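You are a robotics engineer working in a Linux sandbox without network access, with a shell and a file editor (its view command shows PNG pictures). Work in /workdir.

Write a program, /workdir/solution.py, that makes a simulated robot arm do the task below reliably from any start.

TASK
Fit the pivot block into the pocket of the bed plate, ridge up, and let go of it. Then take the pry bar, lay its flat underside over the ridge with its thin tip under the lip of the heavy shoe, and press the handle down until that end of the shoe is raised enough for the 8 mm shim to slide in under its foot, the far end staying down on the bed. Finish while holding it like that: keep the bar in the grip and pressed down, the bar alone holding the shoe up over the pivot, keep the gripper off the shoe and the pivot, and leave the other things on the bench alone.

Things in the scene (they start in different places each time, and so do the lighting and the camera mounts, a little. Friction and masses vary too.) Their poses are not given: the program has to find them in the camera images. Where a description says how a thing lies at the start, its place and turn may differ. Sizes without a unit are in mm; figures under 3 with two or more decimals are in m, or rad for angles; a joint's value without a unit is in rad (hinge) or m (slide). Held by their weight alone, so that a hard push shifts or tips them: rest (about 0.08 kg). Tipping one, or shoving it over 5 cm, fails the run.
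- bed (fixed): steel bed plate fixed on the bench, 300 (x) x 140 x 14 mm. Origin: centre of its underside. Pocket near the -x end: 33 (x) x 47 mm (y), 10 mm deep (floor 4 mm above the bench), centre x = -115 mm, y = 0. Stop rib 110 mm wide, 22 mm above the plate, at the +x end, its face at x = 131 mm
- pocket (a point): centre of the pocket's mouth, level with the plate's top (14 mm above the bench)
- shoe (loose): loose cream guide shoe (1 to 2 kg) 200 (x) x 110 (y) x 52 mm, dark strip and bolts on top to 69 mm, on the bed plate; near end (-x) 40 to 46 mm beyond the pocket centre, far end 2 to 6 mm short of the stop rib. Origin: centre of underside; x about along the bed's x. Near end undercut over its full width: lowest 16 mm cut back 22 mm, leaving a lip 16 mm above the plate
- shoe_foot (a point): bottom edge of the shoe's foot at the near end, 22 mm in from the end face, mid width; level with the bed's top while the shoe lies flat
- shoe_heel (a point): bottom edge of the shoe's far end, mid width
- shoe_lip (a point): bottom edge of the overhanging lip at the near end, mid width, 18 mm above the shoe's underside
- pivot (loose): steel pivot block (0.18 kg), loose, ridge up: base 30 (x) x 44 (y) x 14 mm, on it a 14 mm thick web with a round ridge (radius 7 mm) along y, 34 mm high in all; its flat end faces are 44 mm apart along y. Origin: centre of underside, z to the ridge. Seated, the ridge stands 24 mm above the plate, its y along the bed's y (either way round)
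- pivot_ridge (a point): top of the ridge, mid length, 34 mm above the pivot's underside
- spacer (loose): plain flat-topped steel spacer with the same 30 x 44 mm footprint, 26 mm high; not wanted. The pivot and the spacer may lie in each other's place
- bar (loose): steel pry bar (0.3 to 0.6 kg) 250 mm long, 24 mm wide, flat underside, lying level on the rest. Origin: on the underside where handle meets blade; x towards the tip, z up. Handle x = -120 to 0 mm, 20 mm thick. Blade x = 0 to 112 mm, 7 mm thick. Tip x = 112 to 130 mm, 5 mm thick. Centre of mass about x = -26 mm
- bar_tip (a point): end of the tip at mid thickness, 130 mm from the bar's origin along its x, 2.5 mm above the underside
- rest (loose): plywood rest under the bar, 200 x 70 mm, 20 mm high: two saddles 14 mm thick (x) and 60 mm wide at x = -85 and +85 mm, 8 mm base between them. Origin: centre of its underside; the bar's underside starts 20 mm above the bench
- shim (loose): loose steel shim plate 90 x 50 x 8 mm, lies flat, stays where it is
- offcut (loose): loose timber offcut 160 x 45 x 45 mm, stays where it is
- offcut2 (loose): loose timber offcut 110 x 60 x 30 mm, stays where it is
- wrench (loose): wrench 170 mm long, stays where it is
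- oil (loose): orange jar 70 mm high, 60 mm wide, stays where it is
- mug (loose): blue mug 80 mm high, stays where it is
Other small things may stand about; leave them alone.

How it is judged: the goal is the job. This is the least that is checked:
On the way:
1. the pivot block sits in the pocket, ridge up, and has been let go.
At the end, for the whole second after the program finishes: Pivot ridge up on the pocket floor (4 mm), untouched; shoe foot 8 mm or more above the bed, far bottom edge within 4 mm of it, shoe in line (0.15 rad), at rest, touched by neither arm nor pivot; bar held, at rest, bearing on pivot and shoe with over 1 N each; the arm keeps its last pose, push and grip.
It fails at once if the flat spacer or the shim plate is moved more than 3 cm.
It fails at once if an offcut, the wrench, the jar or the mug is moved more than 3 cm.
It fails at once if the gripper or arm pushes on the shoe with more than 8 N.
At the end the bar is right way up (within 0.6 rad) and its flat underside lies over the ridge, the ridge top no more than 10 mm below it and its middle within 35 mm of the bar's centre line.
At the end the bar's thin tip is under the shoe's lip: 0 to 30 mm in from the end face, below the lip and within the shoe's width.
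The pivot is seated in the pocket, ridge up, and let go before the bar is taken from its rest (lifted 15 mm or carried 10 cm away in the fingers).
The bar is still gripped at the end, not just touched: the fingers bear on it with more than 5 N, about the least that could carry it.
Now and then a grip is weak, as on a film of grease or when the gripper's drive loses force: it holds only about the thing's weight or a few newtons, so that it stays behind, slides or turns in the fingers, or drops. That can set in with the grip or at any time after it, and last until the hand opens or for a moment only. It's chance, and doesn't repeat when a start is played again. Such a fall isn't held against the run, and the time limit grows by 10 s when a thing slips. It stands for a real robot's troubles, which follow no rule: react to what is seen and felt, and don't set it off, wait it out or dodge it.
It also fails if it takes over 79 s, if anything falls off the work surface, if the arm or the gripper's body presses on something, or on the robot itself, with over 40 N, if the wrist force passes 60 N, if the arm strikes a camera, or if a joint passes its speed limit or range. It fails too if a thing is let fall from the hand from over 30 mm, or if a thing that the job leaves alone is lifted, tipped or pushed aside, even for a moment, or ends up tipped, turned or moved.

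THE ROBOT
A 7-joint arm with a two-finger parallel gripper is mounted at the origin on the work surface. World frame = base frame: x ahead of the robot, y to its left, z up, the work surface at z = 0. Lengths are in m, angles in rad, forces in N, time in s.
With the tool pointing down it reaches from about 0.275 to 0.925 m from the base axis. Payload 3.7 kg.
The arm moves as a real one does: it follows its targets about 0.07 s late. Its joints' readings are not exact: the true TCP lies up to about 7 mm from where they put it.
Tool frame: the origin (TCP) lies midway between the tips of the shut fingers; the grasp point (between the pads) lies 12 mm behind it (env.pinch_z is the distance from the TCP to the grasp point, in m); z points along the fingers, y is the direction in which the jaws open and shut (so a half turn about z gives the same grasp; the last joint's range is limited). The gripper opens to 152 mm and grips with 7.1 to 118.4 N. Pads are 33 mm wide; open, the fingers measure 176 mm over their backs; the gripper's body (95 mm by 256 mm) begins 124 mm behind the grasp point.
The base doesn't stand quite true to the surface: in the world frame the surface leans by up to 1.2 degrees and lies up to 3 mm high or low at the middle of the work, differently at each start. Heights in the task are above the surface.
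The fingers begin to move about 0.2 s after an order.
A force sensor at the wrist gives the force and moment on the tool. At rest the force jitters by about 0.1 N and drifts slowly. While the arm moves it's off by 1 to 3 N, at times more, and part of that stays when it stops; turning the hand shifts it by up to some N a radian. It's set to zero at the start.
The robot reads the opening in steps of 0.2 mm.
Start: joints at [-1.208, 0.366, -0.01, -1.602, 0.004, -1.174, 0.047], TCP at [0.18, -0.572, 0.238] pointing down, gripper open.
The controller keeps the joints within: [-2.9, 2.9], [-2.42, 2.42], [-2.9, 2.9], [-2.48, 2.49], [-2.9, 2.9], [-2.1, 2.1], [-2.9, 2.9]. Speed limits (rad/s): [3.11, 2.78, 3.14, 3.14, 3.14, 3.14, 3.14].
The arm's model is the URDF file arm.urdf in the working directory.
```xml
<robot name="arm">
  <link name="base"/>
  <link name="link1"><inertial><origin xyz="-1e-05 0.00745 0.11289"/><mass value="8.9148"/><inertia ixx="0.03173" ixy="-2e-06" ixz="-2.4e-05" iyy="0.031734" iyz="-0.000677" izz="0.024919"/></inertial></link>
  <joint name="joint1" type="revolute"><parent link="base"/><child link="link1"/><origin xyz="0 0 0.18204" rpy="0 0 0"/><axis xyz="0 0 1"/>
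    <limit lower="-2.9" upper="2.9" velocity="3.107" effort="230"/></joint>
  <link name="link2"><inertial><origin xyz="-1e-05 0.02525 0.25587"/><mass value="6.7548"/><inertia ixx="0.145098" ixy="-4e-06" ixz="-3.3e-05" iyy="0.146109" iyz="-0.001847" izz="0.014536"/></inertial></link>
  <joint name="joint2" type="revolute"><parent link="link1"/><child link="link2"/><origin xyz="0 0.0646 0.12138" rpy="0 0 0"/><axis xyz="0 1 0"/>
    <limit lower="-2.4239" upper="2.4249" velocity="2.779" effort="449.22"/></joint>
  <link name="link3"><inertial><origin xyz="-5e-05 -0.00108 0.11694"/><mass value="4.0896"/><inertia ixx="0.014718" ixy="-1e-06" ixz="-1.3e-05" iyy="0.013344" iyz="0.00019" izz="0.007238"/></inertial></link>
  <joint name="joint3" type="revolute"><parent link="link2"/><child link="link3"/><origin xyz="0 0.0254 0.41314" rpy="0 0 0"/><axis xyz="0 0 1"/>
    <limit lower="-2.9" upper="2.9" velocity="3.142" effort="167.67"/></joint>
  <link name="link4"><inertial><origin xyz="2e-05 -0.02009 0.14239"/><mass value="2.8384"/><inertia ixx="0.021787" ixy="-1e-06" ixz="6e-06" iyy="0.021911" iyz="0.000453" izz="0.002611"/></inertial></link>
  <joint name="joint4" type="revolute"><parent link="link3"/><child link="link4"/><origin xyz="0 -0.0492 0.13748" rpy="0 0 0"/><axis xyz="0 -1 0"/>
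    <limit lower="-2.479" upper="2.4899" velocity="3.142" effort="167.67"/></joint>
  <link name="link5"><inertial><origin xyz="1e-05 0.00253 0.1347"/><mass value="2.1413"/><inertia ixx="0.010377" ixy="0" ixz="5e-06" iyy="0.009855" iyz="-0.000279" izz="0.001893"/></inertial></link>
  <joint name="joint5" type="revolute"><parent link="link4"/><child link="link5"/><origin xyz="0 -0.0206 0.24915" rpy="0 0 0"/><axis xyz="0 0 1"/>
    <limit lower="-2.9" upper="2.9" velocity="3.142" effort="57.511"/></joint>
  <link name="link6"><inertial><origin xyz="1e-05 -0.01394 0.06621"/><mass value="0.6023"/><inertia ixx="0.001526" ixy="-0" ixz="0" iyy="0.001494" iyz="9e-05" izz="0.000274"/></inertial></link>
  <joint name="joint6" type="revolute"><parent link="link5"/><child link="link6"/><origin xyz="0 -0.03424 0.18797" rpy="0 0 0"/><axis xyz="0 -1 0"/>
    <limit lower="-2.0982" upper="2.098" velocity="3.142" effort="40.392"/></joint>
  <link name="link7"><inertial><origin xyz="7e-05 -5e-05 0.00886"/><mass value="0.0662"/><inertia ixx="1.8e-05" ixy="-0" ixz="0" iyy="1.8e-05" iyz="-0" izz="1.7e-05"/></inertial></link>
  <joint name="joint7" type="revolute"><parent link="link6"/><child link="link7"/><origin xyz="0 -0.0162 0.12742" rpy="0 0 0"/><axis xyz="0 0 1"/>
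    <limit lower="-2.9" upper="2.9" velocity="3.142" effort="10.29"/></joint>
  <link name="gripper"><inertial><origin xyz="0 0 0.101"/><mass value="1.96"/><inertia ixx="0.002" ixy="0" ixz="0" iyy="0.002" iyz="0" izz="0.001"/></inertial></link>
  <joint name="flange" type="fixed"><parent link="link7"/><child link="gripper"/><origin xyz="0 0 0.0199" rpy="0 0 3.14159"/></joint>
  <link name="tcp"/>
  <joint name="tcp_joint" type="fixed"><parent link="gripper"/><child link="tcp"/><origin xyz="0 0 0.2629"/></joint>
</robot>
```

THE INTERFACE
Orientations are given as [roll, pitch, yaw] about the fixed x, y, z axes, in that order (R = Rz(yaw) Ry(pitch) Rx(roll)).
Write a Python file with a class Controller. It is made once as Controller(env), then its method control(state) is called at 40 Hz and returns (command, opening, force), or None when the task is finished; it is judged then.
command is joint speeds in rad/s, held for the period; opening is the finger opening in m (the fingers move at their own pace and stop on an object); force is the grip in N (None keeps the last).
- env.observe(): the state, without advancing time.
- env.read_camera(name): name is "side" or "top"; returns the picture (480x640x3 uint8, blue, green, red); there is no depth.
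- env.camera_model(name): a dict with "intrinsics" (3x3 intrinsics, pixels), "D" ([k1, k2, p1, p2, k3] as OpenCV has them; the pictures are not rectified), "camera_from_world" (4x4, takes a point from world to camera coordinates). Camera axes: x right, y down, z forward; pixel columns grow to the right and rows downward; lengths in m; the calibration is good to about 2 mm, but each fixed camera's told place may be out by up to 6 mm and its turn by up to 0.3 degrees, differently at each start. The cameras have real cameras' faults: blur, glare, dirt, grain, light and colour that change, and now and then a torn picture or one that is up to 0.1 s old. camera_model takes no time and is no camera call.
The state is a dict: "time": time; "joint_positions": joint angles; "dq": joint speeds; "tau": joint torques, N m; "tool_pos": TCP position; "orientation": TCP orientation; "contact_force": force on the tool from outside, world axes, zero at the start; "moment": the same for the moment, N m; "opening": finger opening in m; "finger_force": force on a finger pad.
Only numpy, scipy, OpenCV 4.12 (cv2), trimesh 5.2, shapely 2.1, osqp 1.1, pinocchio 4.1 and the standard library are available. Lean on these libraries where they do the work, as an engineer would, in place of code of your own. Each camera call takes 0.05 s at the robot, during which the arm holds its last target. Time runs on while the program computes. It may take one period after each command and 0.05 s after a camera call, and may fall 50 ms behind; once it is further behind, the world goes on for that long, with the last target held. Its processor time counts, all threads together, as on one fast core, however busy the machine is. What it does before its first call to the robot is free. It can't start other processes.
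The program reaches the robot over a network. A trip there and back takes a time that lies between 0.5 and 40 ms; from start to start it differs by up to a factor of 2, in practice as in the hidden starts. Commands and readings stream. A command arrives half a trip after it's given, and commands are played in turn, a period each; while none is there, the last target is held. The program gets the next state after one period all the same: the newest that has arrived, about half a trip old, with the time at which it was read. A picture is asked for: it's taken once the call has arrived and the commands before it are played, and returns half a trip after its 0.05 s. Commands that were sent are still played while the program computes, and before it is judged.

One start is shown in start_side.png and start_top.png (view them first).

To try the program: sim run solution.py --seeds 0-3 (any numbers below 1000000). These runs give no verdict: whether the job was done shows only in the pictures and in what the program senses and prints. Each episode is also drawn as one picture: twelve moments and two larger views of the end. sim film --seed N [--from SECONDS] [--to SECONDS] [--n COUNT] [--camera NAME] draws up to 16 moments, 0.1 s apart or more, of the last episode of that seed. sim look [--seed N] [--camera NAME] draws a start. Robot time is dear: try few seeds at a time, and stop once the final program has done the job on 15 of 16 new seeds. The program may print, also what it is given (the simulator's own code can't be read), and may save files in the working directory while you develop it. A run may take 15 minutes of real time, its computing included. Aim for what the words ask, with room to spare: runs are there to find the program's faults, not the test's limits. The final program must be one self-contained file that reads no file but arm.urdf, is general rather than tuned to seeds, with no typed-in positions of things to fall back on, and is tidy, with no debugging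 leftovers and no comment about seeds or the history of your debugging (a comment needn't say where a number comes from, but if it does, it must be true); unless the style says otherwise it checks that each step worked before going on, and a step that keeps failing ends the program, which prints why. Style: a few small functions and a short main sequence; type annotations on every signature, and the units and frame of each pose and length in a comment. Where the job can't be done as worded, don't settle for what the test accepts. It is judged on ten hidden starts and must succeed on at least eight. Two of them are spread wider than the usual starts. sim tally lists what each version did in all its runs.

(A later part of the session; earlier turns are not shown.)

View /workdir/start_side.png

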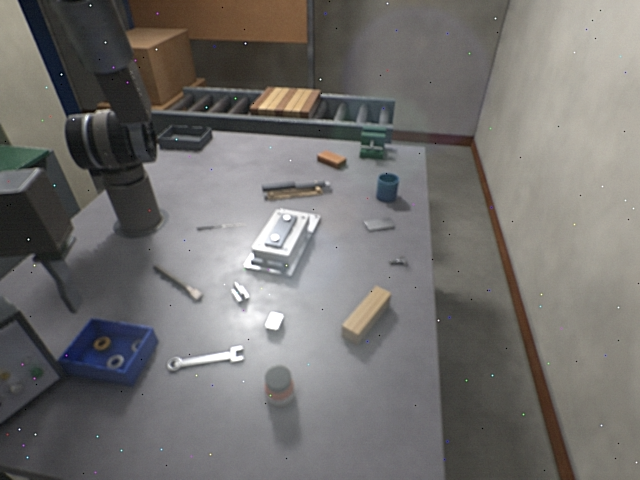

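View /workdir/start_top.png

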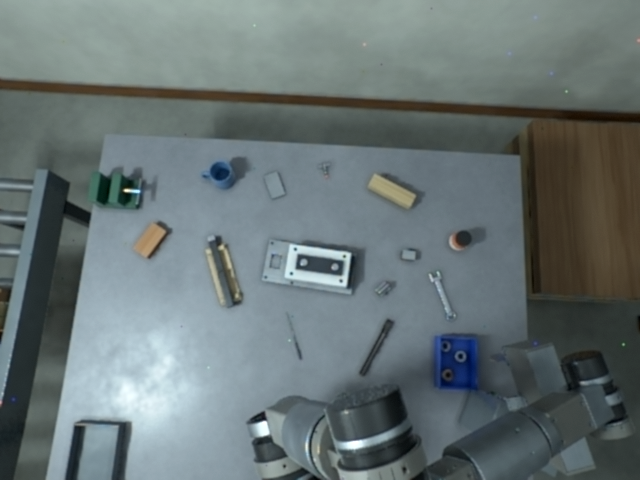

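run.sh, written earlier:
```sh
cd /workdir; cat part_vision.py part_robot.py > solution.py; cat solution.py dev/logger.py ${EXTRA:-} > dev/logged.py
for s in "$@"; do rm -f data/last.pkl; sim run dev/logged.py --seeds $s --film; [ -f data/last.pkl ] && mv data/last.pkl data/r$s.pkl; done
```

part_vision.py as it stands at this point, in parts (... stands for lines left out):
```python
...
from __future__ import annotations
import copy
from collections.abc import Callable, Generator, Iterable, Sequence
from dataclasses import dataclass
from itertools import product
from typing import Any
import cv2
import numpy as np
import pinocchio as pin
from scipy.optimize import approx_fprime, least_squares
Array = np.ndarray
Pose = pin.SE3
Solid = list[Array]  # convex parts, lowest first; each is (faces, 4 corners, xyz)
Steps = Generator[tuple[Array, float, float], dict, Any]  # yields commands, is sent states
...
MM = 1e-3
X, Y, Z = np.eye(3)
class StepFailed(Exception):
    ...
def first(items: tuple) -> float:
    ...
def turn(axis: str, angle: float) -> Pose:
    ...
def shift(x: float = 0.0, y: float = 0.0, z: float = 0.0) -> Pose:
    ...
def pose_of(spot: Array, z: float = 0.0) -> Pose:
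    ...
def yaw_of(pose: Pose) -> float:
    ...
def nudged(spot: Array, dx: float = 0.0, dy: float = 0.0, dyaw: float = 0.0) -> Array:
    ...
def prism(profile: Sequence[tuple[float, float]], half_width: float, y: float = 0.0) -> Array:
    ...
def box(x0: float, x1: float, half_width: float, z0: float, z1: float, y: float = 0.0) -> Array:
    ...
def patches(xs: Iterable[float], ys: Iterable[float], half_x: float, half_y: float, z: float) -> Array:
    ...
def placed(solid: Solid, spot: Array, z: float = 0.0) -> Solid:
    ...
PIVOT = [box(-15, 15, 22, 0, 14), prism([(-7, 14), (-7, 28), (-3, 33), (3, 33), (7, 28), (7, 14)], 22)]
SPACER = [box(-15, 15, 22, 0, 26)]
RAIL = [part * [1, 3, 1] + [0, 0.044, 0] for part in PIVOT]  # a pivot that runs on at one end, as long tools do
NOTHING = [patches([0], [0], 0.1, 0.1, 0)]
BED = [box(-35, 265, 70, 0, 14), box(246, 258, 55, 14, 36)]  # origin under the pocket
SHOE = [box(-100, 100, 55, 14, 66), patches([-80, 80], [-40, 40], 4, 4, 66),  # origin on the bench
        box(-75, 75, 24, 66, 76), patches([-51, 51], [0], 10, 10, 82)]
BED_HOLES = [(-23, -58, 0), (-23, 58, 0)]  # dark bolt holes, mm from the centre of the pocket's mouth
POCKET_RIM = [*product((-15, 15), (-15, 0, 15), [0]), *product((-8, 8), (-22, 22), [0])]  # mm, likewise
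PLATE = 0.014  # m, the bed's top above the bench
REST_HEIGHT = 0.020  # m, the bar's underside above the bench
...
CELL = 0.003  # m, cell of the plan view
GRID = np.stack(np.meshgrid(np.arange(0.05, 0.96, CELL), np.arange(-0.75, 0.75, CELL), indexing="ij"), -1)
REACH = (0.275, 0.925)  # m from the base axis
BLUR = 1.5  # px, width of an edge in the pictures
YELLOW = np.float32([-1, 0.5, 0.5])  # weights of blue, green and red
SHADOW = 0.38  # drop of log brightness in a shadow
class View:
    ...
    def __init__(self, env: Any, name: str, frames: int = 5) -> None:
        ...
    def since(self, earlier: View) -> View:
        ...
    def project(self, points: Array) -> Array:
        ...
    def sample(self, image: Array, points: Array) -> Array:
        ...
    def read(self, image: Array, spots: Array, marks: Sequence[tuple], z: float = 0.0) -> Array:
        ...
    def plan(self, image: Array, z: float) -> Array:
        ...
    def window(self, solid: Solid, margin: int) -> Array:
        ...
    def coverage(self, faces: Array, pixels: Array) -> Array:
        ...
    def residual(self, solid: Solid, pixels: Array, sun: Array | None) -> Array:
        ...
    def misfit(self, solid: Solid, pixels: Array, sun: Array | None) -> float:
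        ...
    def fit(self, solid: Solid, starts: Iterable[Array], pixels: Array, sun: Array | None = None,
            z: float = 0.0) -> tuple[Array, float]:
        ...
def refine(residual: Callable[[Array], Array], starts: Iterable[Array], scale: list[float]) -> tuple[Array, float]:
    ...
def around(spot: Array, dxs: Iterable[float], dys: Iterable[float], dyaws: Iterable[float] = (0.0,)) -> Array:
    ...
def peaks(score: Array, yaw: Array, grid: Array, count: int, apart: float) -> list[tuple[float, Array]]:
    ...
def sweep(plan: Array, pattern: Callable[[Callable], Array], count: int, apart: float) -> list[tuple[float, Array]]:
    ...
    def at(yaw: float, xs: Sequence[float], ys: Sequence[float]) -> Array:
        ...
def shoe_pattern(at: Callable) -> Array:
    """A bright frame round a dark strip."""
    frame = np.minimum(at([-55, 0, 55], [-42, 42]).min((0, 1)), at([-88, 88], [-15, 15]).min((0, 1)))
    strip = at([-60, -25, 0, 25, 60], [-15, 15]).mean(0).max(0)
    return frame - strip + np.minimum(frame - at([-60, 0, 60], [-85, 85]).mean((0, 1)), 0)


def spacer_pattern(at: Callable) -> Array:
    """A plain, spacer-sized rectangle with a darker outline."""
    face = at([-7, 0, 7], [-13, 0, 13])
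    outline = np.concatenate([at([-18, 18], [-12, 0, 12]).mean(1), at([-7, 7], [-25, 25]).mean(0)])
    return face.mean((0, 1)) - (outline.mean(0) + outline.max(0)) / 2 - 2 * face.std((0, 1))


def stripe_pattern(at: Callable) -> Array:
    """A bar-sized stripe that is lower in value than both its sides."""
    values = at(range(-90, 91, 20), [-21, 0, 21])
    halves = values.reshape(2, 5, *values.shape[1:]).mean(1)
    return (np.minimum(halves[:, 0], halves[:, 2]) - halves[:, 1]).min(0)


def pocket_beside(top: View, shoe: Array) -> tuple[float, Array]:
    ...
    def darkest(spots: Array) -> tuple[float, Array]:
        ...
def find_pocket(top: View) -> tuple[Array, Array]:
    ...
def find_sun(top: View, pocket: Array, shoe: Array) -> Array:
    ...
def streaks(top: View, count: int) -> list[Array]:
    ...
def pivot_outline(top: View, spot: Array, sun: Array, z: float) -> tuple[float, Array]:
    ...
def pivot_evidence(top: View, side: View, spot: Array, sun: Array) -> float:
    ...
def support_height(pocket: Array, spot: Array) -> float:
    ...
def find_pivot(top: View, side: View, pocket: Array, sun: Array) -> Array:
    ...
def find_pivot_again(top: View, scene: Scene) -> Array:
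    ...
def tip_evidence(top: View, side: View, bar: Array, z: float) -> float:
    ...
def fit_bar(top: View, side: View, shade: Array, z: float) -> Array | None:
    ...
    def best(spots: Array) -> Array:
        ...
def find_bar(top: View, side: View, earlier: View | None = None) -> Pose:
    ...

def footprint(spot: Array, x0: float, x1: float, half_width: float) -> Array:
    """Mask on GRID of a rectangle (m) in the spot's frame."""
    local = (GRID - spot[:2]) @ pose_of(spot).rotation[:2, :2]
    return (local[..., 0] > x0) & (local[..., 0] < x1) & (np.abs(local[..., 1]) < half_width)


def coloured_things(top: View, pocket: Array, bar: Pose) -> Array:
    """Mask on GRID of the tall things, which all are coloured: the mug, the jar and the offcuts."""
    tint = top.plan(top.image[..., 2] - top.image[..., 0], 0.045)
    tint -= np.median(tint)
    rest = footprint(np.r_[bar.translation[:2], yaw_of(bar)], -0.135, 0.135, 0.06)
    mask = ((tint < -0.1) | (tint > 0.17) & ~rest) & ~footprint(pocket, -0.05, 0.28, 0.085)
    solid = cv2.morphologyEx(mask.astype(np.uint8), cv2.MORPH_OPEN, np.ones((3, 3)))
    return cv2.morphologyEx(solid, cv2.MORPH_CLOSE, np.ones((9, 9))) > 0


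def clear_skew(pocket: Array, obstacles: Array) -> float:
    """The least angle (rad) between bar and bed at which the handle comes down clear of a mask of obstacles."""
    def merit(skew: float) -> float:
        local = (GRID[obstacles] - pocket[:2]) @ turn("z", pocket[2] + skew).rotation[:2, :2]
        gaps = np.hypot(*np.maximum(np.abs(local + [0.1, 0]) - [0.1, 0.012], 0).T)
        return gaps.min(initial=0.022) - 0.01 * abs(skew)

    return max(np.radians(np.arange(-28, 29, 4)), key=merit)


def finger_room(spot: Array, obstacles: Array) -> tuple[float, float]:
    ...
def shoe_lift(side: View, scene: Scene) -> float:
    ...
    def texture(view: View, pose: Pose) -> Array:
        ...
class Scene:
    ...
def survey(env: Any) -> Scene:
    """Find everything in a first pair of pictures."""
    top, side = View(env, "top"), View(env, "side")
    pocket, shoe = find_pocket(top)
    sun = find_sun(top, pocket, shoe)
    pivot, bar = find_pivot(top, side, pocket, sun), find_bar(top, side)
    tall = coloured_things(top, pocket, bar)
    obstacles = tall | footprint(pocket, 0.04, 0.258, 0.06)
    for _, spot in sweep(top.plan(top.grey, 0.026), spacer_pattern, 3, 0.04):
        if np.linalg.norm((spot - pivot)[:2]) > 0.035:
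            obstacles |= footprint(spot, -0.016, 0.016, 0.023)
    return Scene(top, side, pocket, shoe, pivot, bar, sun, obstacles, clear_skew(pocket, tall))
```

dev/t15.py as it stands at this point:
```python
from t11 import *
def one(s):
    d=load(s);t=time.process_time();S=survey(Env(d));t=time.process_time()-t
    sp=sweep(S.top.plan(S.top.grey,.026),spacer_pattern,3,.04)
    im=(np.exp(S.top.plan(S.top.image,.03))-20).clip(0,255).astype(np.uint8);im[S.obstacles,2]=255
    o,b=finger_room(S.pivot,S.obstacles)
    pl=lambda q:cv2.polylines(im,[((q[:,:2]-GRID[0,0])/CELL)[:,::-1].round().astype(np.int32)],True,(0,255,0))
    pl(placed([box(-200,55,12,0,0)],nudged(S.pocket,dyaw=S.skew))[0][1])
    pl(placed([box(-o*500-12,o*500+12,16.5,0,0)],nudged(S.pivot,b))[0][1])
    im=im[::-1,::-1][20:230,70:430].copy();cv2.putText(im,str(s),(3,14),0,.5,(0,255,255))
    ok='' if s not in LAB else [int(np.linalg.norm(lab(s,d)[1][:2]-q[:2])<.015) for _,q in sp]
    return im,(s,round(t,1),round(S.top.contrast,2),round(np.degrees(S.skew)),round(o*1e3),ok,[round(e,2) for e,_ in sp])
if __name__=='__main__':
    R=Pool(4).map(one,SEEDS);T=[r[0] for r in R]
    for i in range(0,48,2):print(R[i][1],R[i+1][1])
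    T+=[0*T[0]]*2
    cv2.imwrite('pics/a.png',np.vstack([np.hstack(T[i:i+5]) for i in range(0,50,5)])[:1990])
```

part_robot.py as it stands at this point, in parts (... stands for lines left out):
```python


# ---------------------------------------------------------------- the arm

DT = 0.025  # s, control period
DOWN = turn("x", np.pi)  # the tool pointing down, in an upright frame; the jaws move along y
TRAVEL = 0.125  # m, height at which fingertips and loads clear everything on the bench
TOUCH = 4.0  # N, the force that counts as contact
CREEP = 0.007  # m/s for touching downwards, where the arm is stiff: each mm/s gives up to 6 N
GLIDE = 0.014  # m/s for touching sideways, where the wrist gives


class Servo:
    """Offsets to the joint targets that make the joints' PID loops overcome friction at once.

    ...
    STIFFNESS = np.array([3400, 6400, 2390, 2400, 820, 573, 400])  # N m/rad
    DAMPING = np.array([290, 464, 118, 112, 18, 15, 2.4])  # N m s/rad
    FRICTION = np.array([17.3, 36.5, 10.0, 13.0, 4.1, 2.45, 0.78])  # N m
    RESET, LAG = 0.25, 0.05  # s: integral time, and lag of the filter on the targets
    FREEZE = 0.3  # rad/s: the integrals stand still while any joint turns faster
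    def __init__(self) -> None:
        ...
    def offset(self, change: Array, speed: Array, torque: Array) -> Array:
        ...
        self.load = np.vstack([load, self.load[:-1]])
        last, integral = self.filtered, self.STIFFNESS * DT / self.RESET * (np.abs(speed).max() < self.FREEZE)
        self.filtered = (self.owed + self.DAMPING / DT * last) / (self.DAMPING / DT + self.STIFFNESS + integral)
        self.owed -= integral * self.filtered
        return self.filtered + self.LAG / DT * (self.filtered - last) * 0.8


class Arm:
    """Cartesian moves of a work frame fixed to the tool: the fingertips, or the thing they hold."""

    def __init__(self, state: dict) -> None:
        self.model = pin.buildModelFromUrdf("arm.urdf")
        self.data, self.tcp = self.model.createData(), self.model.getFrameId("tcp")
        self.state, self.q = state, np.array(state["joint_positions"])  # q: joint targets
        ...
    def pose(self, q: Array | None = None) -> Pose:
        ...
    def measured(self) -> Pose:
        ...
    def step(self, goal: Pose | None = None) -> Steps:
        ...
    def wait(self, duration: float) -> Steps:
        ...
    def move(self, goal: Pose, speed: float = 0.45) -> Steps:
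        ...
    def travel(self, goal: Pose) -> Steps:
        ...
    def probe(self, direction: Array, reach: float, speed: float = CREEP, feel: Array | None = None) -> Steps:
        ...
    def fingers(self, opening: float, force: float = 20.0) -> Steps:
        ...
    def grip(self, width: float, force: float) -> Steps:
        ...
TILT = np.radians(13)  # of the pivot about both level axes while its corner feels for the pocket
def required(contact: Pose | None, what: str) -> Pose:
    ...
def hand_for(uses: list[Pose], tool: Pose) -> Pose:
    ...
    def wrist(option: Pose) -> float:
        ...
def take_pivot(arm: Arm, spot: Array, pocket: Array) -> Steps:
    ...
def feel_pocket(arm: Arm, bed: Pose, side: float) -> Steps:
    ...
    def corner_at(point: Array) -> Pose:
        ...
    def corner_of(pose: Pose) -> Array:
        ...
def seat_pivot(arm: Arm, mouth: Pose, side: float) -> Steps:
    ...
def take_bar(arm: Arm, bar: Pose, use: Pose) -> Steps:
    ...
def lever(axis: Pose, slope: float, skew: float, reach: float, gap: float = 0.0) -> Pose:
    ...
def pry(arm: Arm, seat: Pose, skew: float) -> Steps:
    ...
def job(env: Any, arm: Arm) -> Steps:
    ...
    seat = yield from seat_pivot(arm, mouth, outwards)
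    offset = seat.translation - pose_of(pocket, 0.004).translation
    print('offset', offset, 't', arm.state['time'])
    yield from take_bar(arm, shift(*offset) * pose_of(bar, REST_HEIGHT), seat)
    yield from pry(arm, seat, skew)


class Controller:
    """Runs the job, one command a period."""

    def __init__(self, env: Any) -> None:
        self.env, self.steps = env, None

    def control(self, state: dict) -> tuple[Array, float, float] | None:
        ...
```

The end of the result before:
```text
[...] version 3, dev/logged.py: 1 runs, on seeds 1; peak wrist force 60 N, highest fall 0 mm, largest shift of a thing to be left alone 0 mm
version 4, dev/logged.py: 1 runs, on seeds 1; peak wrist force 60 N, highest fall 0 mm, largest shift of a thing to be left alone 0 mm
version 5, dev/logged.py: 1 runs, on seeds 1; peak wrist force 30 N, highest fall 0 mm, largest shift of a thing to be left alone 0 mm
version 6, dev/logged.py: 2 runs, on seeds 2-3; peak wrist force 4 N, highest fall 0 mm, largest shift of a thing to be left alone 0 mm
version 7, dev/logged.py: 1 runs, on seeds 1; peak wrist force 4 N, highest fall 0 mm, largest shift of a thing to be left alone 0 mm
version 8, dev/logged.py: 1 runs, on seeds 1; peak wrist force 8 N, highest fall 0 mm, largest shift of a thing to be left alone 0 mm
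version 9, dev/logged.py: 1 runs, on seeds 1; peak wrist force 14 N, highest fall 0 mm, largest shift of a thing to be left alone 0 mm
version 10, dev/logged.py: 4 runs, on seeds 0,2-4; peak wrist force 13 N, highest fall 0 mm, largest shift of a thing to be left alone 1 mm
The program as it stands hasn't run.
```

```bash
cd /workdir && python3 - <<'E'
import re
s=open('part_vision.py').read()
a=s.index('def spacer_pattern');b=s.index('def stripe_pattern');s=s[:a]+s[b:]
a=s.index('def coloured_things');b=s.index('def clear_skew')
s=s[:a]+'''def coloured_things(top: View, pocket: Array, pivot: Array, bar: Pose) -> Array:
    """Mask on GRID of the tall things, which all are coloured: the mug, the jar and the offcuts."""
    tint = top.plan(top.image[..., 2] - top.image[..., 0], 0.045)
    tint -= np.median(tint)
    rest = footprint(np.r_[bar.translation[:2], yaw_of(bar)], -0.135, 0.135, 0.06)
    steel = footprint(pocket, -0.05, 0.28, 0.085) | footprint(pivot, -0.022, 0.022, 0.03)
    mask = (((tint < -0.1) | (tint > 0.17) & ~rest) & ~steel).astype(np.uint8)
    for operation, size in ((cv2.MORPH_OPEN, 3), (cv2.MORPH_CLOSE, 9), (cv2.MORPH_OPEN, 7)):
        mask = cv2.morphologyEx(mask, operation, np.ones((size, size)))
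    return mask > 0


'''+s[b:]
a=s.index('    tall = coloured_things');b=s.index('    return Scene(')
s=s[:a]+'''    tall = coloured_things(top, pocket, pivot, bar)
    obstacles = tall | footprint(pocket, 0.04, 0.258, 0.06)
'''+s[b:]
open('part_vision.py','w').write(s)
t=open('dev/t15.py').read()
t=t.replace("    sp=sweep(S.top.plan(S.top.grey,.026),spacer_pattern,3,.04)\n","")
t=re.sub(r"    ok=.*\n","",t).replace(",ok,[round(e,2) for e,_ in sp])",")")
open('dev/t15.py','w').write(t)
E
export OPENBLAS_NUM_THREADS=1; python3 dev/t15.py
```

View /workdir/pics/a.png

```text
(0, 2.9, 0.33, 24, 54) (1, 3.8, 0.5, 0, 54)
(2, 2.7, 0.29, -12, 54) (3, 3.2, 0.44, 0, 54)
(4, 2.8, 0.26, 0, 54) (5, 3.7, 0.38, 0, 54)
(6, 3.0, 0.57, 0, 54) (7, 3.4, 0.3, 0, 54)
(8, 3.3, 0.51, 0, 54) (9, 3.6, 0.23, 0, 54)
(10, 3.5, 0.39, 0, 54) (11, 2.5, 0.35, 0, 54)
(12, 3.6, 0.28, 0, 54) (13, 4.0, 0.25, 0, 54)
(14, 2.9, 0.33, 0, 54) (15, 3.5, 0.33, 0, 54)
(16, 3.8, 0.31, 0, 54) (17, 2.8, 0.44, 0, 54)
(18, 2.5, 0.37, 0, 54) (19, 2.3, 0.29, 0, 54)
(20, 2.2, 0.42, 0, 54) (22, 3.1, 0.46, 0, 54)
(23, 2.9, 0.43, -12, 54) (24, 3.1, 0.38, 0, 54)
(100, 2.7, 0.42, 0, 54) (101, 2.8, 0.43, 0, 54)
(102, 2.8, 0.33, 0, 54) (103, 3.1, 0.32, 0, 49)
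(104, 2.7, 0.34, 0, 54) (105, 2.5, 0.3, 0, 54)
(106, 3.5, 0.37, 0, 54) (107, 3.6, 0.35, 0, 54)
(108, 3.6, 0.39, 0, 44) (109, 3.6, 0.36, 0, 54)
(110, 3.7, 0.31, 12, 54) (111, 3.1, 0.26, 0, 54)
(112, 2.9, 0.39, 0, 54) (113, 3.4, 0.18, 0, 54)
(114, 3.8, 0.37, 0, 54) (115, 3.7, 0.17, 0, 54)
(116, 3.8, 0.27, 0, 54) (117, 3.5, 0.38, 0, 44)
(118, 3.4, 0.38, 0, 54) (119, 3.6, 0.37, 0, 54)
(120, 3.6, 0.46, 0, 54) (121, 3.5, 0.36, 0, 43)
(122, 3.6, 0.45, 0, 54) (123, 4.0, 0.38, 0, 54)
```

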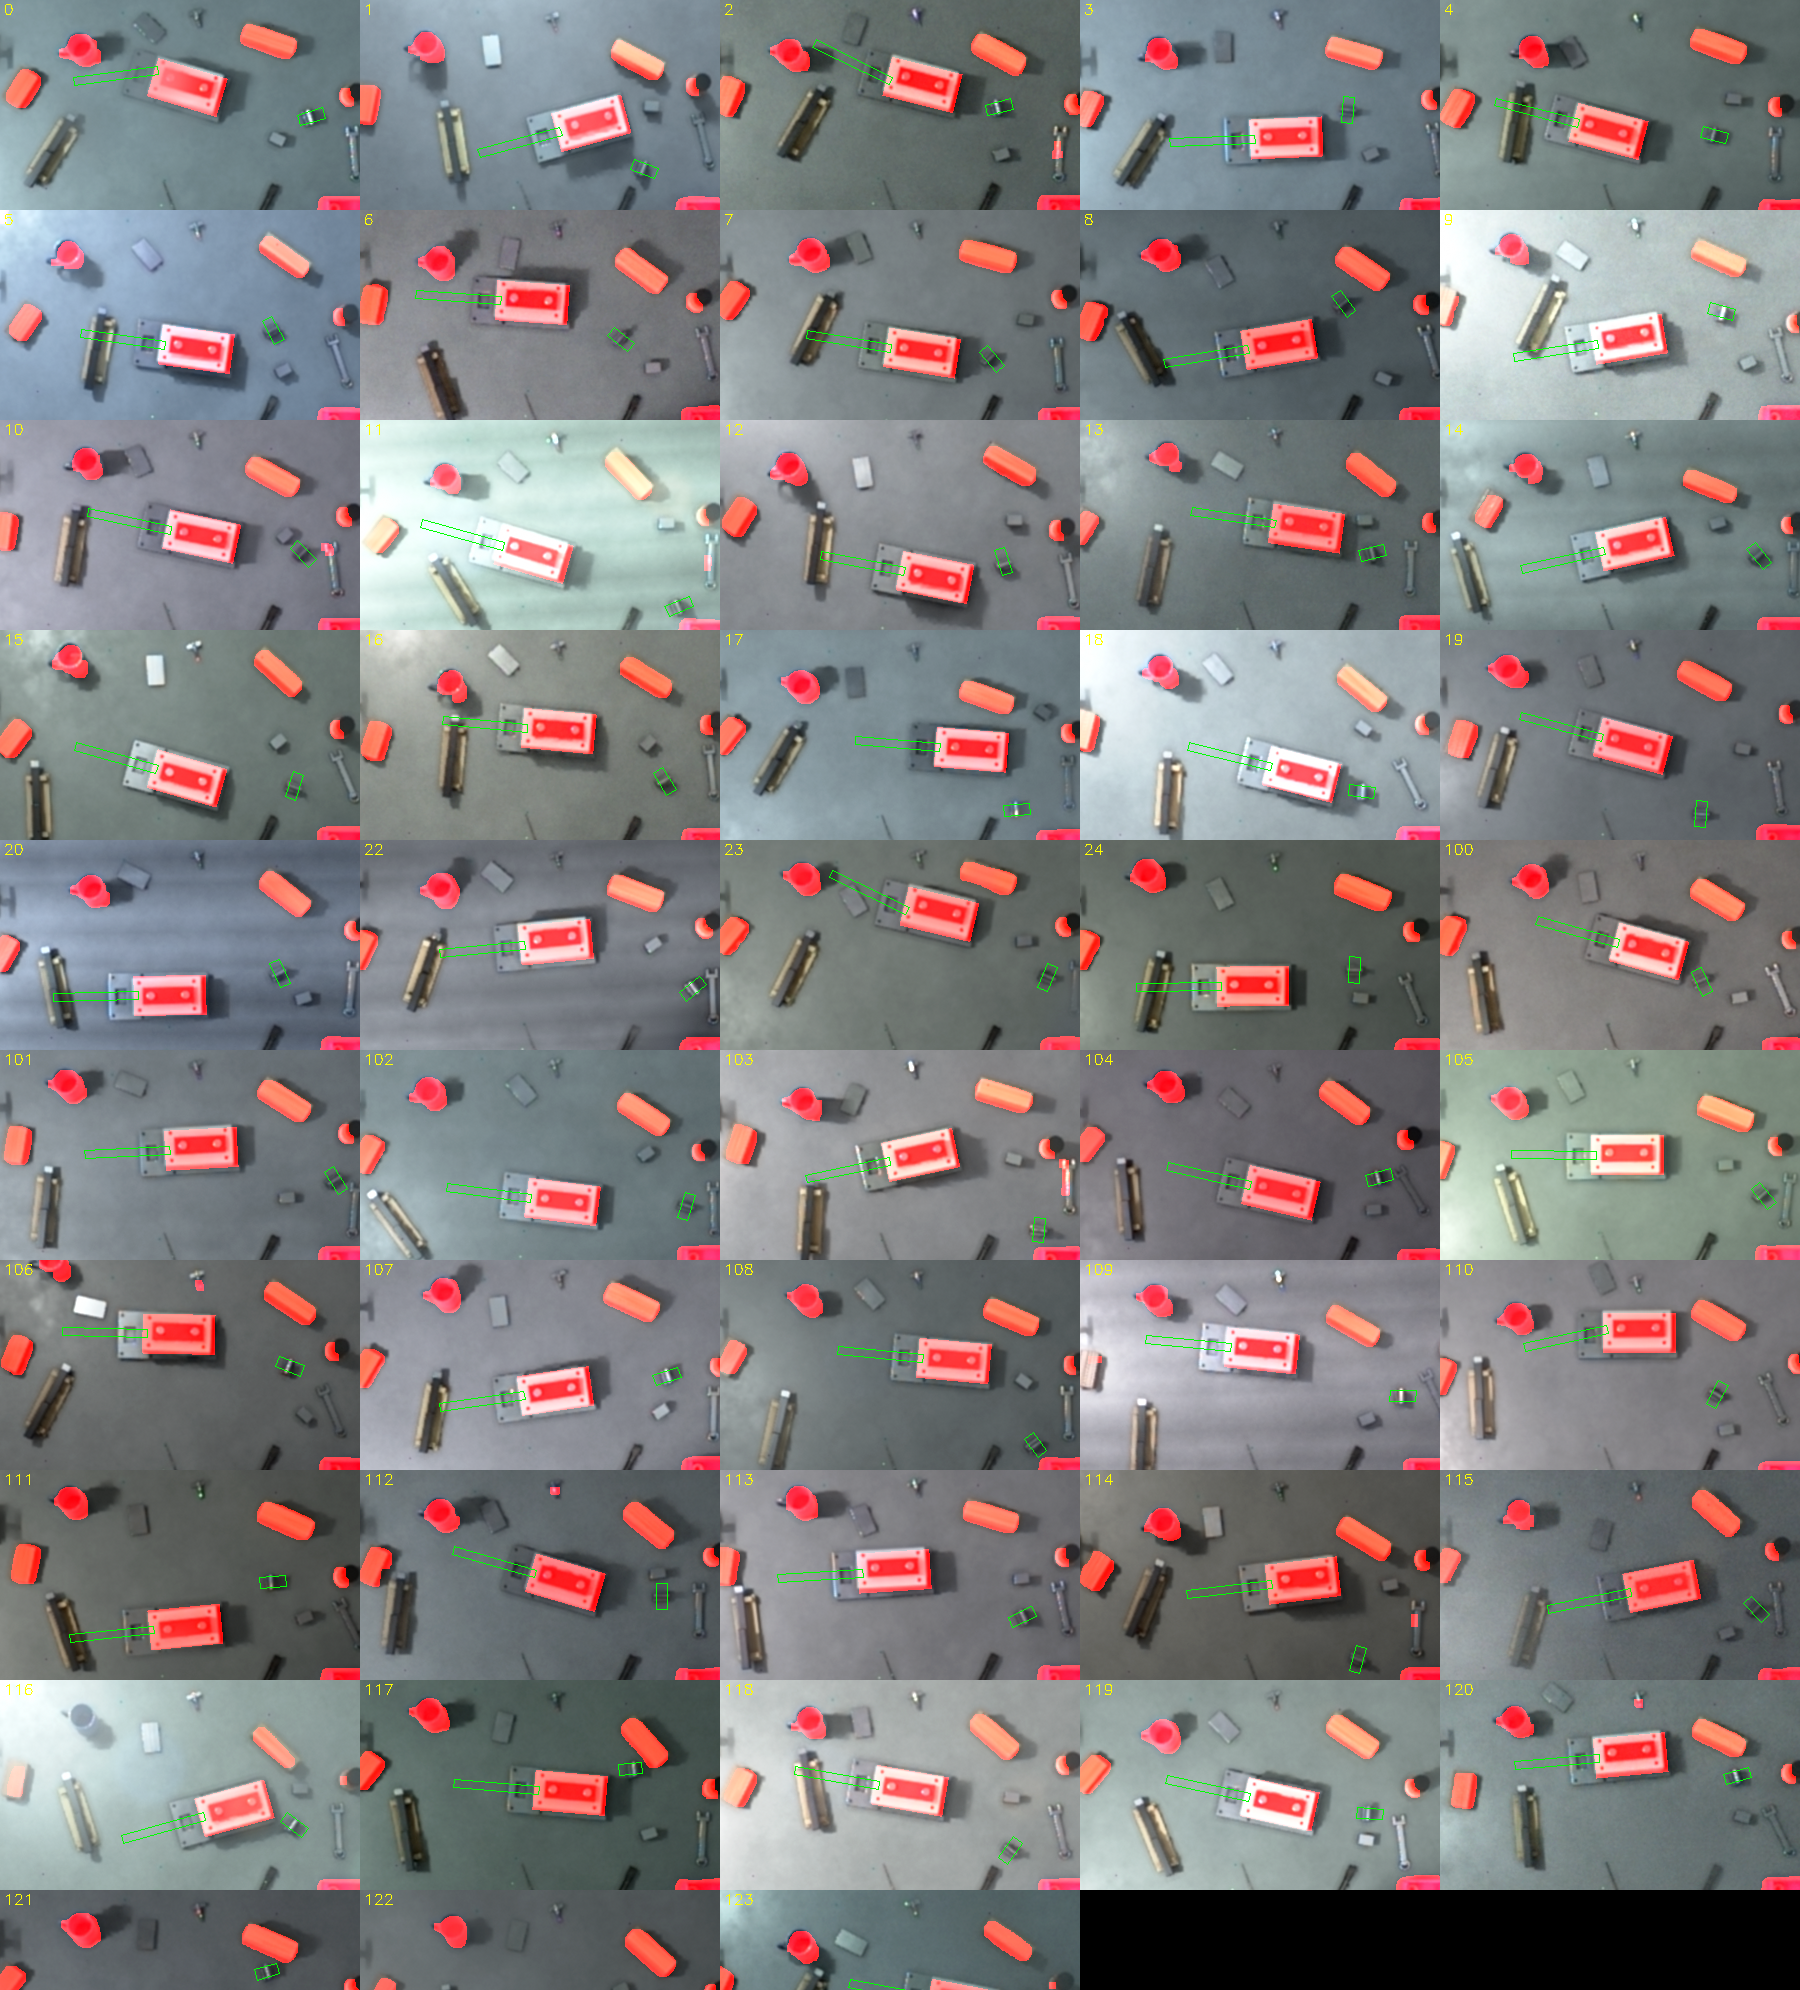

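```bash
cd /workdir && cp part_robot.py dev/part_robot_old.py && python3 - <<'E'
s=open('part_robot.py').read()
head=s[:s.index('class Arm:')]
head=head.replace('TRAVEL = 0.125 ','TRAVEL = 0.11 ').replace(
"CREEP = 0.007  # m/s for touching downwards, where the arm is stiff: each mm/s gives up to 6 N","BUMP = 22.0  # N, the force that ends a free move\nCREEP = 0.007  # m/s for touching downwards, where the arm is stiff")
body='''def eased(duration: float) -> Array:
    """Minimum-jerk progress from 0 to 1, one value for each period of the duration (s)."""
    t = np.linspace(0, 1, round(duration / DT) + 1)[1:]
    return t ** 3 * (10 - 15 * t + 6 * t * t)


def distance(a: Pose, b: Pose) -> float:
    """Distance (m) between the origins of two poses."""
    return float(np.linalg.norm(a.translation - b.translation))


def levelled(pose: Pose, z: float) -> Pose:
    """The upright world pose above or below the given one, at height z (m)."""
    return pose_of(np.r_[pose.translation[:2], yaw_of(pose)], z)


class Arm:
    """Cartesian moves of a work frame fixed to the tool: the fingertips, or the thing they hold."""

    def __init__(self, state: dict) -> None:
        self.model = pin.buildModelFromUrdf("arm.urdf")
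        self.data, self.tcp = self.model.createData(), self.model.getFrameId("tcp")
        self.state, self.q = state, np.array(state["joint_positions"])  # q: joint targets
        self.servo, self.sent = Servo(), self.q  # sent: the targets with the servo's offsets
        self.opening, self.force = state["opening"], 20.0  # m and N, as ordered
        self.tool = DOWN  # pose of the TCP in the work frame
        self.lookout = shift(z=0.05) * self.pose()  # world pose of the hand, out of the cameras' way
        self.taken_at = self.pose()  # world pose of the work frame at the last grip
        self.held = None  # m, width of the thing in the grip while that is sound

    def pose(self, q: Array | None = None) -> Pose:
        """World pose of the work frame at joint angles q, by default the targets."""
        pin.framesForwardKinematics(self.model, self.data, self.q if q is None else q)
        return self.data.oMf[self.tcp] * self.tool.inverse()

    def measured(self) -> Pose:
        """World pose of the work frame by the joint readings."""
        return self.pose(np.array(self.state["joint_positions"]))

    def step(self, goal: Pose | None = None) -> Steps:
        """One period, steering the work frame to a world pose or holding still."""
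        change = np.zeros(7)
        if goal is not None:
            now, goal = self.pose() * self.tool, goal * self.tool
            error = np.r_[goal.translation - now.translation, pin.log3(goal.rotation @ now.rotation.T)]
            if np.linalg.norm(error[:3]) > 0.06:
                raise StepFailed("the arm cannot reach the pose")
            jacobian = pin.computeFrameJacobian(self.model, self.data, self.q, self.tcp, pin.LOCAL_WORLD_ALIGNED)
            jacobian[:, 2] = 0  # joint 3 stays put, which keeps the elbow up
            change = np.linalg.lstsq(jacobian, error, rcond=1e-3)[0]
            change /= max(1.0, np.max(np.abs(change) / (0.7 * DT * self.model.velocityLimit)))
        if np.any(np.abs(self.q + change) > self.model.upperPositionLimit - 0.04):
            raise StepFailed("a joint would pass its range")
        self.q = self.q + change
        torque = self.state["tau"] - pin.computeGeneralizedGravity(self.model, self.data, self.q)
        last, self.sent = self.sent, self.q + self.servo.offset(change, self.state["dq"], torque)
        self.state = yield (self.sent - last) / DT, self.opening, self.force

    def wait(self, duration: float) -> Steps:
        """Hold still (s); return the mean force (N, world axes) over the last 0.1 s."""
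        forces = []
        for _ in range(round(duration / DT)):
            yield from self.step()
            forces.append(self.state["contact_force"])
        return np.mean(forces[-4:], axis=0)

    def move(self, goal: Pose, speed: float = 0.45) -> Steps:
        """Smooth move round the base to a world pose, at a mean speed (m/s) of at most the one given."""
        start, bias = self.pose(), self.state["contact_force"]
        here, there = complex(*start.translation[:2]), complex(*goal.translation[:2])
        swing, spin = np.angle(there / here), pin.log3(start.rotation.T @ goal.rotation)
        if abs(spin[2]) > 1 and abs(self.q[6] + swing - spin[2]) > 2.8:  # the last joint has to go the long way
            spin *= 1 - 2 * np.pi / np.linalg.norm(spin)
        length, angle = distance(start, goal), np.linalg.norm(spin)
        for s in eased(max(length / speed, 2.1 * length ** 0.5, angle, 1.2 * angle ** 0.5, 0.15)):
            point, z = here * (there / here) ** s, (1 - s) * start.translation[2] + s * goal.translation[2]
            yield from self.step(Pose(start.rotation @ pin.exp3(s * spin), np.array([point.real, point.imag, z])))
            if np.linalg.norm(self.state["contact_force"]) > np.linalg.norm(bias) + BUMP:
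                yield from self.step(self.measured())
                raise StepFailed("the hand ran into something")
        yield from self.step(goal)
        self.check_grip()

    def rise(self) -> Steps:
        """Go straight up to the travel height and turn upright."""
        start = self.pose()
        if start.translation[2] < TRAVEL - 0.001:
            yield from self.move(levelled(start, TRAVEL))

    def travel(self, goal: Pose) -> Steps:
        """Go to a world pose over everything on the bench."""
        yield from self.rise()
        yield from self.move(levelled(goal, max(TRAVEL, goal.translation[2])))
        yield from self.move(goal)

    def probe(self, direction: Array, reach: float, speed: float = CREEP, feel: Array | None = None) -> Steps:
        """Advance along a world direction by up to reach (m), at speed (m/s), until something resists.

        Returns the measured world pose of the work frame at the contact, and eases off; None if nothing is met.
        feel is the direction of the expected force; by default it opposes the motion.
        """
        feel = -direction if feel is None else feel
        start, bias = self.pose(), (yield from self.wait(0.25))
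        trim = np.zeros(3)  # m, holds the joint readings on the line
        for gone in np.arange(0, reach + 4 * speed * DT, speed * DT):
            yield from self.step(shift(*direction * min(gone, reach) + trim) * start)
            force, stray = self.state["contact_force"] - bias, self.measured().translation - start.translation
            if force @ feel > TOUCH or np.linalg.norm(force) > 3 * TOUCH:
                contact = self.measured()
                yield from self.step(shift(*direction * (stray @ direction - 0.001) + trim) * start)
                return contact
            trim -= 0.05 * (stray - direction * (stray @ direction))
            self.check_grip()
        return None

    def touch(self, what: str, direction: Array, reach: float, speed: float = CREEP,
              feel: Array | None = None) -> Steps:
        """A probe that has to find the thing named."""
        contact = yield from self.probe(direction, reach, speed, feel)
        if contact is None:
            raise StepFailed(f"did not feel {what}")
        return contact

    def fingers(self, opening: float, force: float = 20.0) -> Steps:
        """Order an opening (m) and grip (N), wait until the fingers stop, and return the opening."""
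        self.held, self.opening, self.force = None, opening, force
        readings = []
        while len(readings) < 12 or np.ptp(readings[-4:]) > 0.0003 and len(readings) < 120:
            yield from self.step()
            readings.append(self.state["opening"])
        return readings[-1]

    def grip(self, width: float, force: float) -> Steps:
        """Close on a thing of the given width (m) with the given force (N), and check that it is held."""
        self.taken_at = self.pose()
        yield from self.fingers(0.0, force)
        self.held = width
        self.check_grip()

    def check_grip(self) -> None:
        """Fail, once, if the thing that should be held is gone, askew or weakly gripped."""
        opening, force = self.state["opening"], self.state["finger_force"]
        if self.held is not None and (abs(opening - self.held) > 0.0025 or force < 0.4 * self.force):
            self.held = None
            raise StepFailed(f"the grip is unsound, with {force:.0f} N at {opening / MM:.1f} mm")


def hand_for(uses: list[Pose], tool: Pose) -> Pose:
    """The tool pose in the work frame, or its half turn: whichever keeps the wrist further from its stops."""
    def wrist(option: Pose) -> float:
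        poses = [use * option for use in uses]
        return max(abs(np.angle(complex(*p.translation[:2]) / complex(*p.rotation[:2, 0]))) for p in poses)

    return min((tool, tool * turn("z", np.pi)), key=wrist)


# ---------------------------------------------------------------- the pivot

TILT = np.radians(13)  # of the pivot about both level axes while its corner feels for the pocket


def take_pivot(arm: Arm, spot: Array, scene: Scene) -> Steps:
    """Grip the pivot across its web, just above the ledges; the work frame becomes the pivot's own."""
    opening, aside = finger_room(spot, scene.obstacles)
    flip = np.pi * (np.cos(spot[2] - scene.pocket[2]) < 0)
    pivot = pose_of(nudged(spot, aside, 0, flip), support_height(scene.pocket, spot))
    arm.tool = hand_for([pivot, pose_of(scene.pocket)], shift(z=0.016) * turn("z", np.pi / 2) * DOWN)
    arm.opening = opening
    yield from arm.travel(shift(z=0.022) * pivot)
    for depth in (0.010, 0.008, 0.008):
        yield from arm.probe(-Z, depth)
        if 0.011 < (yield from arm.fingers(0.0, 12.0)) < 0.017:  # a light squeeze centres it
            break
        yield from arm.fingers(opening)
    else:
        raise StepFailed("the pivot is not between the fingers")
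    yield from arm.fingers(0.019)
    ledges = yield from arm.touch("the pivot's ledges", -Z, 0.026)
    yield from arm.move(levelled(arm.pose(), ledges.translation[2] + 0.002))
    yield from arm.grip(0.014, 90.0)


def feel_pocket(arm: Arm, bed: Pose, side: float) -> Steps:
    """Dip a corner of the held pivot into the pocket and touch two walls.

    bed is the rough world pose of the pocket's mouth; the hand leans away from the shoe and to the
    side (+1 or -1 along the bed's y). Returns the world pose at which the pivot's underside lies in the mouth.
    """
    corner = shift(-0.015, 0.022 * side)  # in the pivot's frame
    tilted = turn("y", -TILT) * turn("x", -TILT * side) * corner.inverse()

    def corner_at(x: float, y: float, z: float) -> Pose:
        return bed * shift(x, y * side, z) * tilted

    def corner_of(pose: Pose) -> Array:
        return bed.actInv((pose * corner).translation) * [1, side, 1]

    yield from arm.travel(corner_at(-0.012, 0.046, 0.016))
    plate = corner_of((yield from arm.touch("the bed", -Z, 0.032)))[2]
    for x, y in ((-0.004, 0.004), (0.006, -0.008), (-0.012, 0.014)):
        yield from arm.move(corner_at(*corner_of(arm.pose())[:2], plate + 0.004))
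        yield from arm.move(corner_at(x, y, plate + 0.004))
        yield from arm.probe(-Z, 0.008)
        if corner_of(arm.pose())[2] < plate - 0.0012:
            break
    else:
        raise StepFailed("did not feel the pocket")
    end = corner_of((yield from arm.touch("the pocket's end", -bed.rotation[:, 0], 0.032, GLIDE)))
    yield from arm.move(corner_at(end[0] + 0.004, end[1], plate - 0.003))
    wall = corner_of((yield from arm.touch("the pocket's side", side * bed.rotation[:, 1], 0.045, GLIDE)))
    yield from arm.move(corner_at(wall[0], wall[1] - 0.003, plate + 0.005))
    x = end[0] - (plate - end[2]) * np.tan(TILT)  # the pivot's sides overhang its corner at the rim
    y = wall[1] + (plate - wall[2]) * np.tan(TILT)
    return bed * shift(x + 0.0165, side * (y - 0.0235), plate)


def seat_pivot(arm: Arm, mouth: Pose, side: float) -> Steps:
    """Lower the pivot to the pocket's floor and let go; returns the world pose of its underside."""
    for x, y in ((0, 0), (0.0015, 0), (-0.0015, 0), (0, 0.0015), (0, -0.0015)):
        yield from arm.move(mouth * shift(x, y, 0.006))
        floor = yield from arm.touch("the pocket's floor", -Z, 0.022)
        depth = (mouth.translation - floor.translation)[2]
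        print('seat', depth, mouth.actInv(floor.translation))  # DEBUG
        if depth > 0.006:
            yield from arm.fingers(0.024)
            # A pivot held off centre along its ridge touched the plate with its corner that much higher or lower.
            return floor * shift(y=side * (depth - 0.010) / np.sin(TILT))
        yield from arm.move(shift(z=0.003) * floor)
    raise StepFailed("the pivot does not go into the pocket")


def fit_pivot(env: Any, arm: Arm, scene: Scene, again: bool) -> Steps:
    """Put the pivot into the pocket; returns the world pose of its underside, as the arm has it."""
    bed = pose_of(scene.pocket, PLATE)
    outwards = np.copysign(1, bed.rotation[:, 1] @ bed.translation)
    yield from take_pivot(arm, find_pivot_again(View(env, "top"), scene) if again else scene.pivot, scene)
    try:
        mouth = yield from feel_pocket(arm, bed, outwards)
        return (yield from seat_pivot(arm, mouth, outwards))
    except StepFailed:
        yield from put_down(arm, bed * shift(-0.014, 0.046 * outwards))
        raise


def put_down(arm: Arm, spare: Pose) -> Steps:
    """Lower what is still in the fingers to where it was taken, or to a spare world pose if that is nearer."""
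    arm.held, start = None, arm.pose()
    place = min((arm.taken_at, spare), key=lambda pose: distance(pose, start))
    above = shift(z=0.025) * place
    if arm.state["opening"] < 0.008:
        return
    if distance(above, start) > 0.08:
        yield from arm.travel(above)
    else:
        yield from arm.move(shift(z=max((above.translation - start.translation)[2], 0)) * start)
        yield from arm.move(above)
    arm.force = 20.0  # lets a thing that hangs askew turn flat as it lands
    yield from arm.probe(-Z, 0.04, 1.5 * CREEP)


# ---------------------------------------------------------------- the bar

STEEP, FLAT = np.radians(24), np.radians(-2)  # slope of the bar as it goes in, and when the shoe is up
CLEAR = 0.018  # m, a reach at which the tip is well short of the shoe
PUSH = 9.0  # N, with which the hand finally bears down, the bar's weight included


@dataclass
class Lever:
    """How the bar lies on the ridge."""

    axis: Pose  # world pose of the ridge's axis, x towards the shoe
    skew: float  # rad, of the bar to the bed
    slope: float = STEEP  # rad, tip down
    reach: float = CLEAR  # m, of the tip's leading corner beyond the line of contact at the steep slope
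    gap: float = 0.010  # m of air under the bar

    def pose(self) -> Pose:
        """World pose of the bar, which rolls on the ridge as the slope changes."""
        length = (self.reach + 0.007 * (STEEP - self.slope) - 0.012 * abs(np.sin(self.skew))) / np.cos(self.skew)
        contact = self.axis * turn("y", self.slope) * shift(z=0.007 + self.gap)
        return contact * turn("z", self.skew) * shift(x=length - 0.130)

    def follow(self, bar: Pose) -> None:
        """Set the reach and gap to those of a world pose of the bar at the present slope."""
        along, _, up = (self.axis * turn("y", self.slope)).rotation.T @ (bar.translation - self.pose().translation)
        self.reach, self.gap = self.reach + along, self.gap + up


def take_bar(arm: Arm, bar: Pose, on_rest: bool, use: Pose) -> Steps:
    """Feel the handle's top and grip it at the balance point; the work frame becomes the bar's own.

    bar is its rough world pose, and use a world pose that it is to be brought to.
    """
    yield from arm.rise()
    arm.tool, arm.opening = hand_for([bar, use], shift(x=-0.030, z=-0.003) * DOWN), 0.0
    above = shift(z=0.034 if on_rest else 0.055) * bar
    yield from arm.travel(above)
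    bar = (yield from arm.touch("the bar", -Z, 0.024 if on_rest else 0.05)) * shift(z=-0.023)
    print('handle', (above.translation-bar.translation)*1e3)  # DEBUG
    if not on_rest:  # it may lie aslant; the fingers' front edge, 16 mm ahead of their middle, touches first
        yield from arm.move(bar * shift(z=0.03))
        yield from arm.move(bar * shift(-0.06, 0, 0.03))
        rear = yield from arm.touch("the bar's end", -Z, 0.03)
        pitch = np.arctan((rear.translation[2] - 0.023 - bar.translation[2]) / 0.06)
        print('pitch', np.degrees(pitch))  # DEBUG
        bar = bar * shift(-0.014, 0, 0.02) * turn("y", pitch) * shift(0.014, 0, -0.02)
        yield from arm.move(shift(z=0.004) * rear)
        yield from arm.move(bar * shift(z=0.028))
    yield from arm.move(shift(z=0.002) * arm.pose())
    yield from arm.fingers(0.05)
    yield from arm.move(bar * shift(z=0.0 if on_rest else 0.005))
    arm.tool = shift(z=0.0 if on_rest else 0.005) * arm.tool
    yield from arm.fingers(0.0, 15.0)  # a light squeeze centres it
    yield from arm.grip(0.024, 110.0)


def lay_on_ridge(arm: Arm, lever: Lever) -> Steps:
    """Bring the blade down on the ridge, short of the shoe, and correct the ridge's height."""
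    yield from arm.travel(lever.pose())
    normal = lever.pose().rotation[:, 2]
    lever.follow((yield from arm.touch("the ridge", -normal, 0.018)))
    print('gap', lever.gap)  # DEBUG
    if abs(lever.gap) > 0.006:
        raise StepFailed("the bar has moved in the fingers")
    lever.axis, lever.gap = shift(*normal * lever.gap) * lever.axis, 0.001
    yield from arm.move(lever.pose())


def slide_in(arm: Arm, lever: Lever) -> Steps:
    """Slide the tip down under the lip until it meets the plate, and draw it back a little."""
    try:
        yield from arm.touch("the plate with the bar's tip", lever.pose().rotation[:, 0], 0.056, GLIDE, Z)
    finally:
        lever.follow(arm.pose())
    print('reach', lever.reach, lever.gap)  # DEBUG
    if lever.reach < 0.044:
        raise StepFailed("the bar's tip stopped short of the lip")
    lever.reach, lever.gap = lever.reach - 0.006, 0.0005
    yield from arm.move(lever.pose())


def bear(arm: Arm, lever: Lever, bias: Array, push: float) -> Steps:
    """One period of keeping the bar on the ridge with a push (N) beyond the bias; returns the push felt."""
    felt = (arm.state["contact_force"] - bias)[2]
    lever.gap += np.clip((felt - push) * 0.0003, -0.003, 0.005) * DT
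    if abs(lever.gap) > 0.008:
        raise StepFailed("the bar gives way in the fingers")
    yield from arm.step(lever.pose())
    arm.check_grip()
    return felt


def press_handle(arm: Arm, lever: Lever, bias: Array, slope: float) -> Steps:
    """Roll the bar over the ridge to a slope (rad), then bear down until the push holds by itself."""
    run = slope - lever.slope
    for lever.slope in lever.slope + run * eased(6.5 * abs(run) ** 0.5):
        yield from bear(arm, lever, bias, 0.7 * PUSH)
    for _ in range(6):
        for _ in range(60):
            if (yield from bear(arm, lever, bias, 1.3 * PUSH)) > PUSH:
                break
        early, late = (yield from arm.wait(0.4)), (yield from arm.wait(0.4))
        print('push', (early - bias)[2], (late - bias)[2], lever.gap)  # DEBUG
        if (late - bias)[2] > 0.6 * PUSH and (early - late)[2] < 1:
            return
    raise StepFailed("the push on the handle does not hold")


def lift_shoe(env: Any, arm: Arm, lever: Lever, scene: Scene) -> Steps:
    """Press the handle down until the side camera shows the foot well clear of the shim's 8 mm."""
    bias = yield from arm.wait(0.25)
    for slope in FLAT - np.radians([0, 2.5, 5]):
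        yield from press_handle(arm, lever, bias, slope)
        lift = shoe_lift(View(env, "side"), scene)
        push = ((yield from arm.wait(0.2)) - bias)[2]
        arm.check_grip()
        if lift > 0.0098 and push > 0.4 * PUSH:
            print(f"Holding the shoe's foot about {lift / MM:.0f} mm up with a push of {push:.0f} N.")
            return
    raise StepFailed("the shoe does not come up far enough")


def pry(env: Any, arm: Arm, scene: Scene, seat: Pose, again: bool) -> Steps:
    """Fetch the bar and lever the shoe up over the pivot, whose underside has the world pose seat."""
    bar = find_bar(View(env, "top"), View(env, "side"), scene.top) if again else scene.bar
    offset = seat.translation - pose_of(scene.pocket, 0.004).translation  # m, the arm's world less the cameras'
    print('offset', offset, arm.state['time'], bar.translation, yaw_of(bar))  # DEBUG
    yield from take_bar(arm, shift(*offset) * bar, bar.translation[2] == REST_HEIGHT, seat)
    lever = Lever(seat * shift(z=0.027), scene.skew)
    try:
        yield from lay_on_ridge(arm, lever)
        yield from slide_in(arm, lever)
        yield from lift_shoe(env, arm, lever, scene)
    except StepFailed:
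        arm.held = None
        if lever.reach > CLEAR + 0.005:  # let the shoe down and draw the tip out
            for reach in (lever.reach, CLEAR):
                yield from arm.move(Lever(lever.axis, scene.skew, STEEP, reach, 0.003).pose(), 0.05)
        yield from put_down(arm, Lever(lever.axis, scene.skew, np.radians(-7), CLEAR, 0.0).pose())
        raise


# ---------------------------------------------------------------- the job

def withdraw(arm: Arm) -> Steps:
    """Let go and take the hand out of the cameras' way."""
    yield from arm.fingers(min(arm.state["opening"] + 0.012, 0.06))
    arm.tool = DOWN
    yield from arm.travel(arm.lookout)
    yield from arm.wait(0.2)


def persist(arm: Arm, attempt: Callable[[bool], Steps]) -> Steps:
    """Run attempt(again) up to three times, withdrawing for a new look after a failure."""
    for again in (False, True):
        try:
            return (yield from attempt(again))
        except StepFailed as failure:
            print(f"Trying again: {failure}.")
            yield from withdraw(arm)
    return (yield from attempt(True))


def look(env: Any, arm: Arm) -> Steps:
    """Survey the bench from the lookout."""
    yield from arm.move(arm.lookout)
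    yield from arm.wait(0.15)
    return survey(env)


def job(env: Any, arm: Arm) -> Steps:
    """The whole task."""
    scene = yield from persist(arm, lambda again: look(env, arm))
    seat = yield from persist(arm, lambda again: fit_pivot(env, arm, scene, again))
    yield from persist(arm, lambda again: pry(env, arm, scene, seat, again))


'''
open('part_robot.py','w').write(head+body+s[s.index('class Controller:'):])
E
cat dev/tr.py; bash dev/run.sh 5
```

```text
import pickle,sys,numpy as np,pinocchio as pin
np.set_printoptions(precision=2,suppress=True,linewidth=200)
from com import run
L=run(sys.argv[1])['log']
m=pin.buildModelFromUrdf('/workdir/arm.urdf');d=m.createData()
def fk(q): pin.framesForwardKinematics(m,d,q);return d.oMf[m.getFrameId('tcp')].translation.copy()
a,b,k=[float(x) for x in sys.argv[2:5]] if len(sys.argv)>2 else (0,0,0)
prev=None
for i,(st,n,r,q) in enumerate(L):
    key=n[1:3]
    if (a<=st['time']<=b and i%k==0) if k else key!=prev:
        f=lambda v,w=6,p=1:' '.join(f'{x:{w}.{p}f}' for x in v)
        print(f"{st['time']:6.2f} p",f(st['tool_pos']*1e3),'e',f((fk(q)-st['tool_pos'])*1e3,5) if q is not None else '','F',f(st['contact_force'],5),'M',f(st['moment'],5,2),f"o {st['opening']*1e3:5.1f} {st['finger_force']:5.1f}",' '.join(n[1:4]))
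    prev=key
seed 5: ran (48.86 s, 1.55 s of it while the program computed)
  peaks (forces smoothed over 0.04 s; joint_speed as a share of its limit): {'wrist_N': 11.59, 'joint_speed': 0.59}
  printed:
    seat 0.010457204903310664 [-0.0004 -0.0001 -0.0105]
    offset [0.0011 0.0006 0.0057] 26.1917 [0.4788 0.2507 0.02  ] -0.17193951023931867
    handle [-0.1456 -0.1497 32.0961]
    gap -0.004390800036539551
    reach 0.05967274524995784 0.0004435398769292685
    push 9.357670137097088 9.44046693344836 -0.001807089778413616
    lift [0.8586 0.017  0.    ] flat 0.45
    Holding the shoe's foot about 17 mm up with a push of 9 N.
seed 5 drawn, picture: /workdir/pics/film_63_5.png
1 run
```

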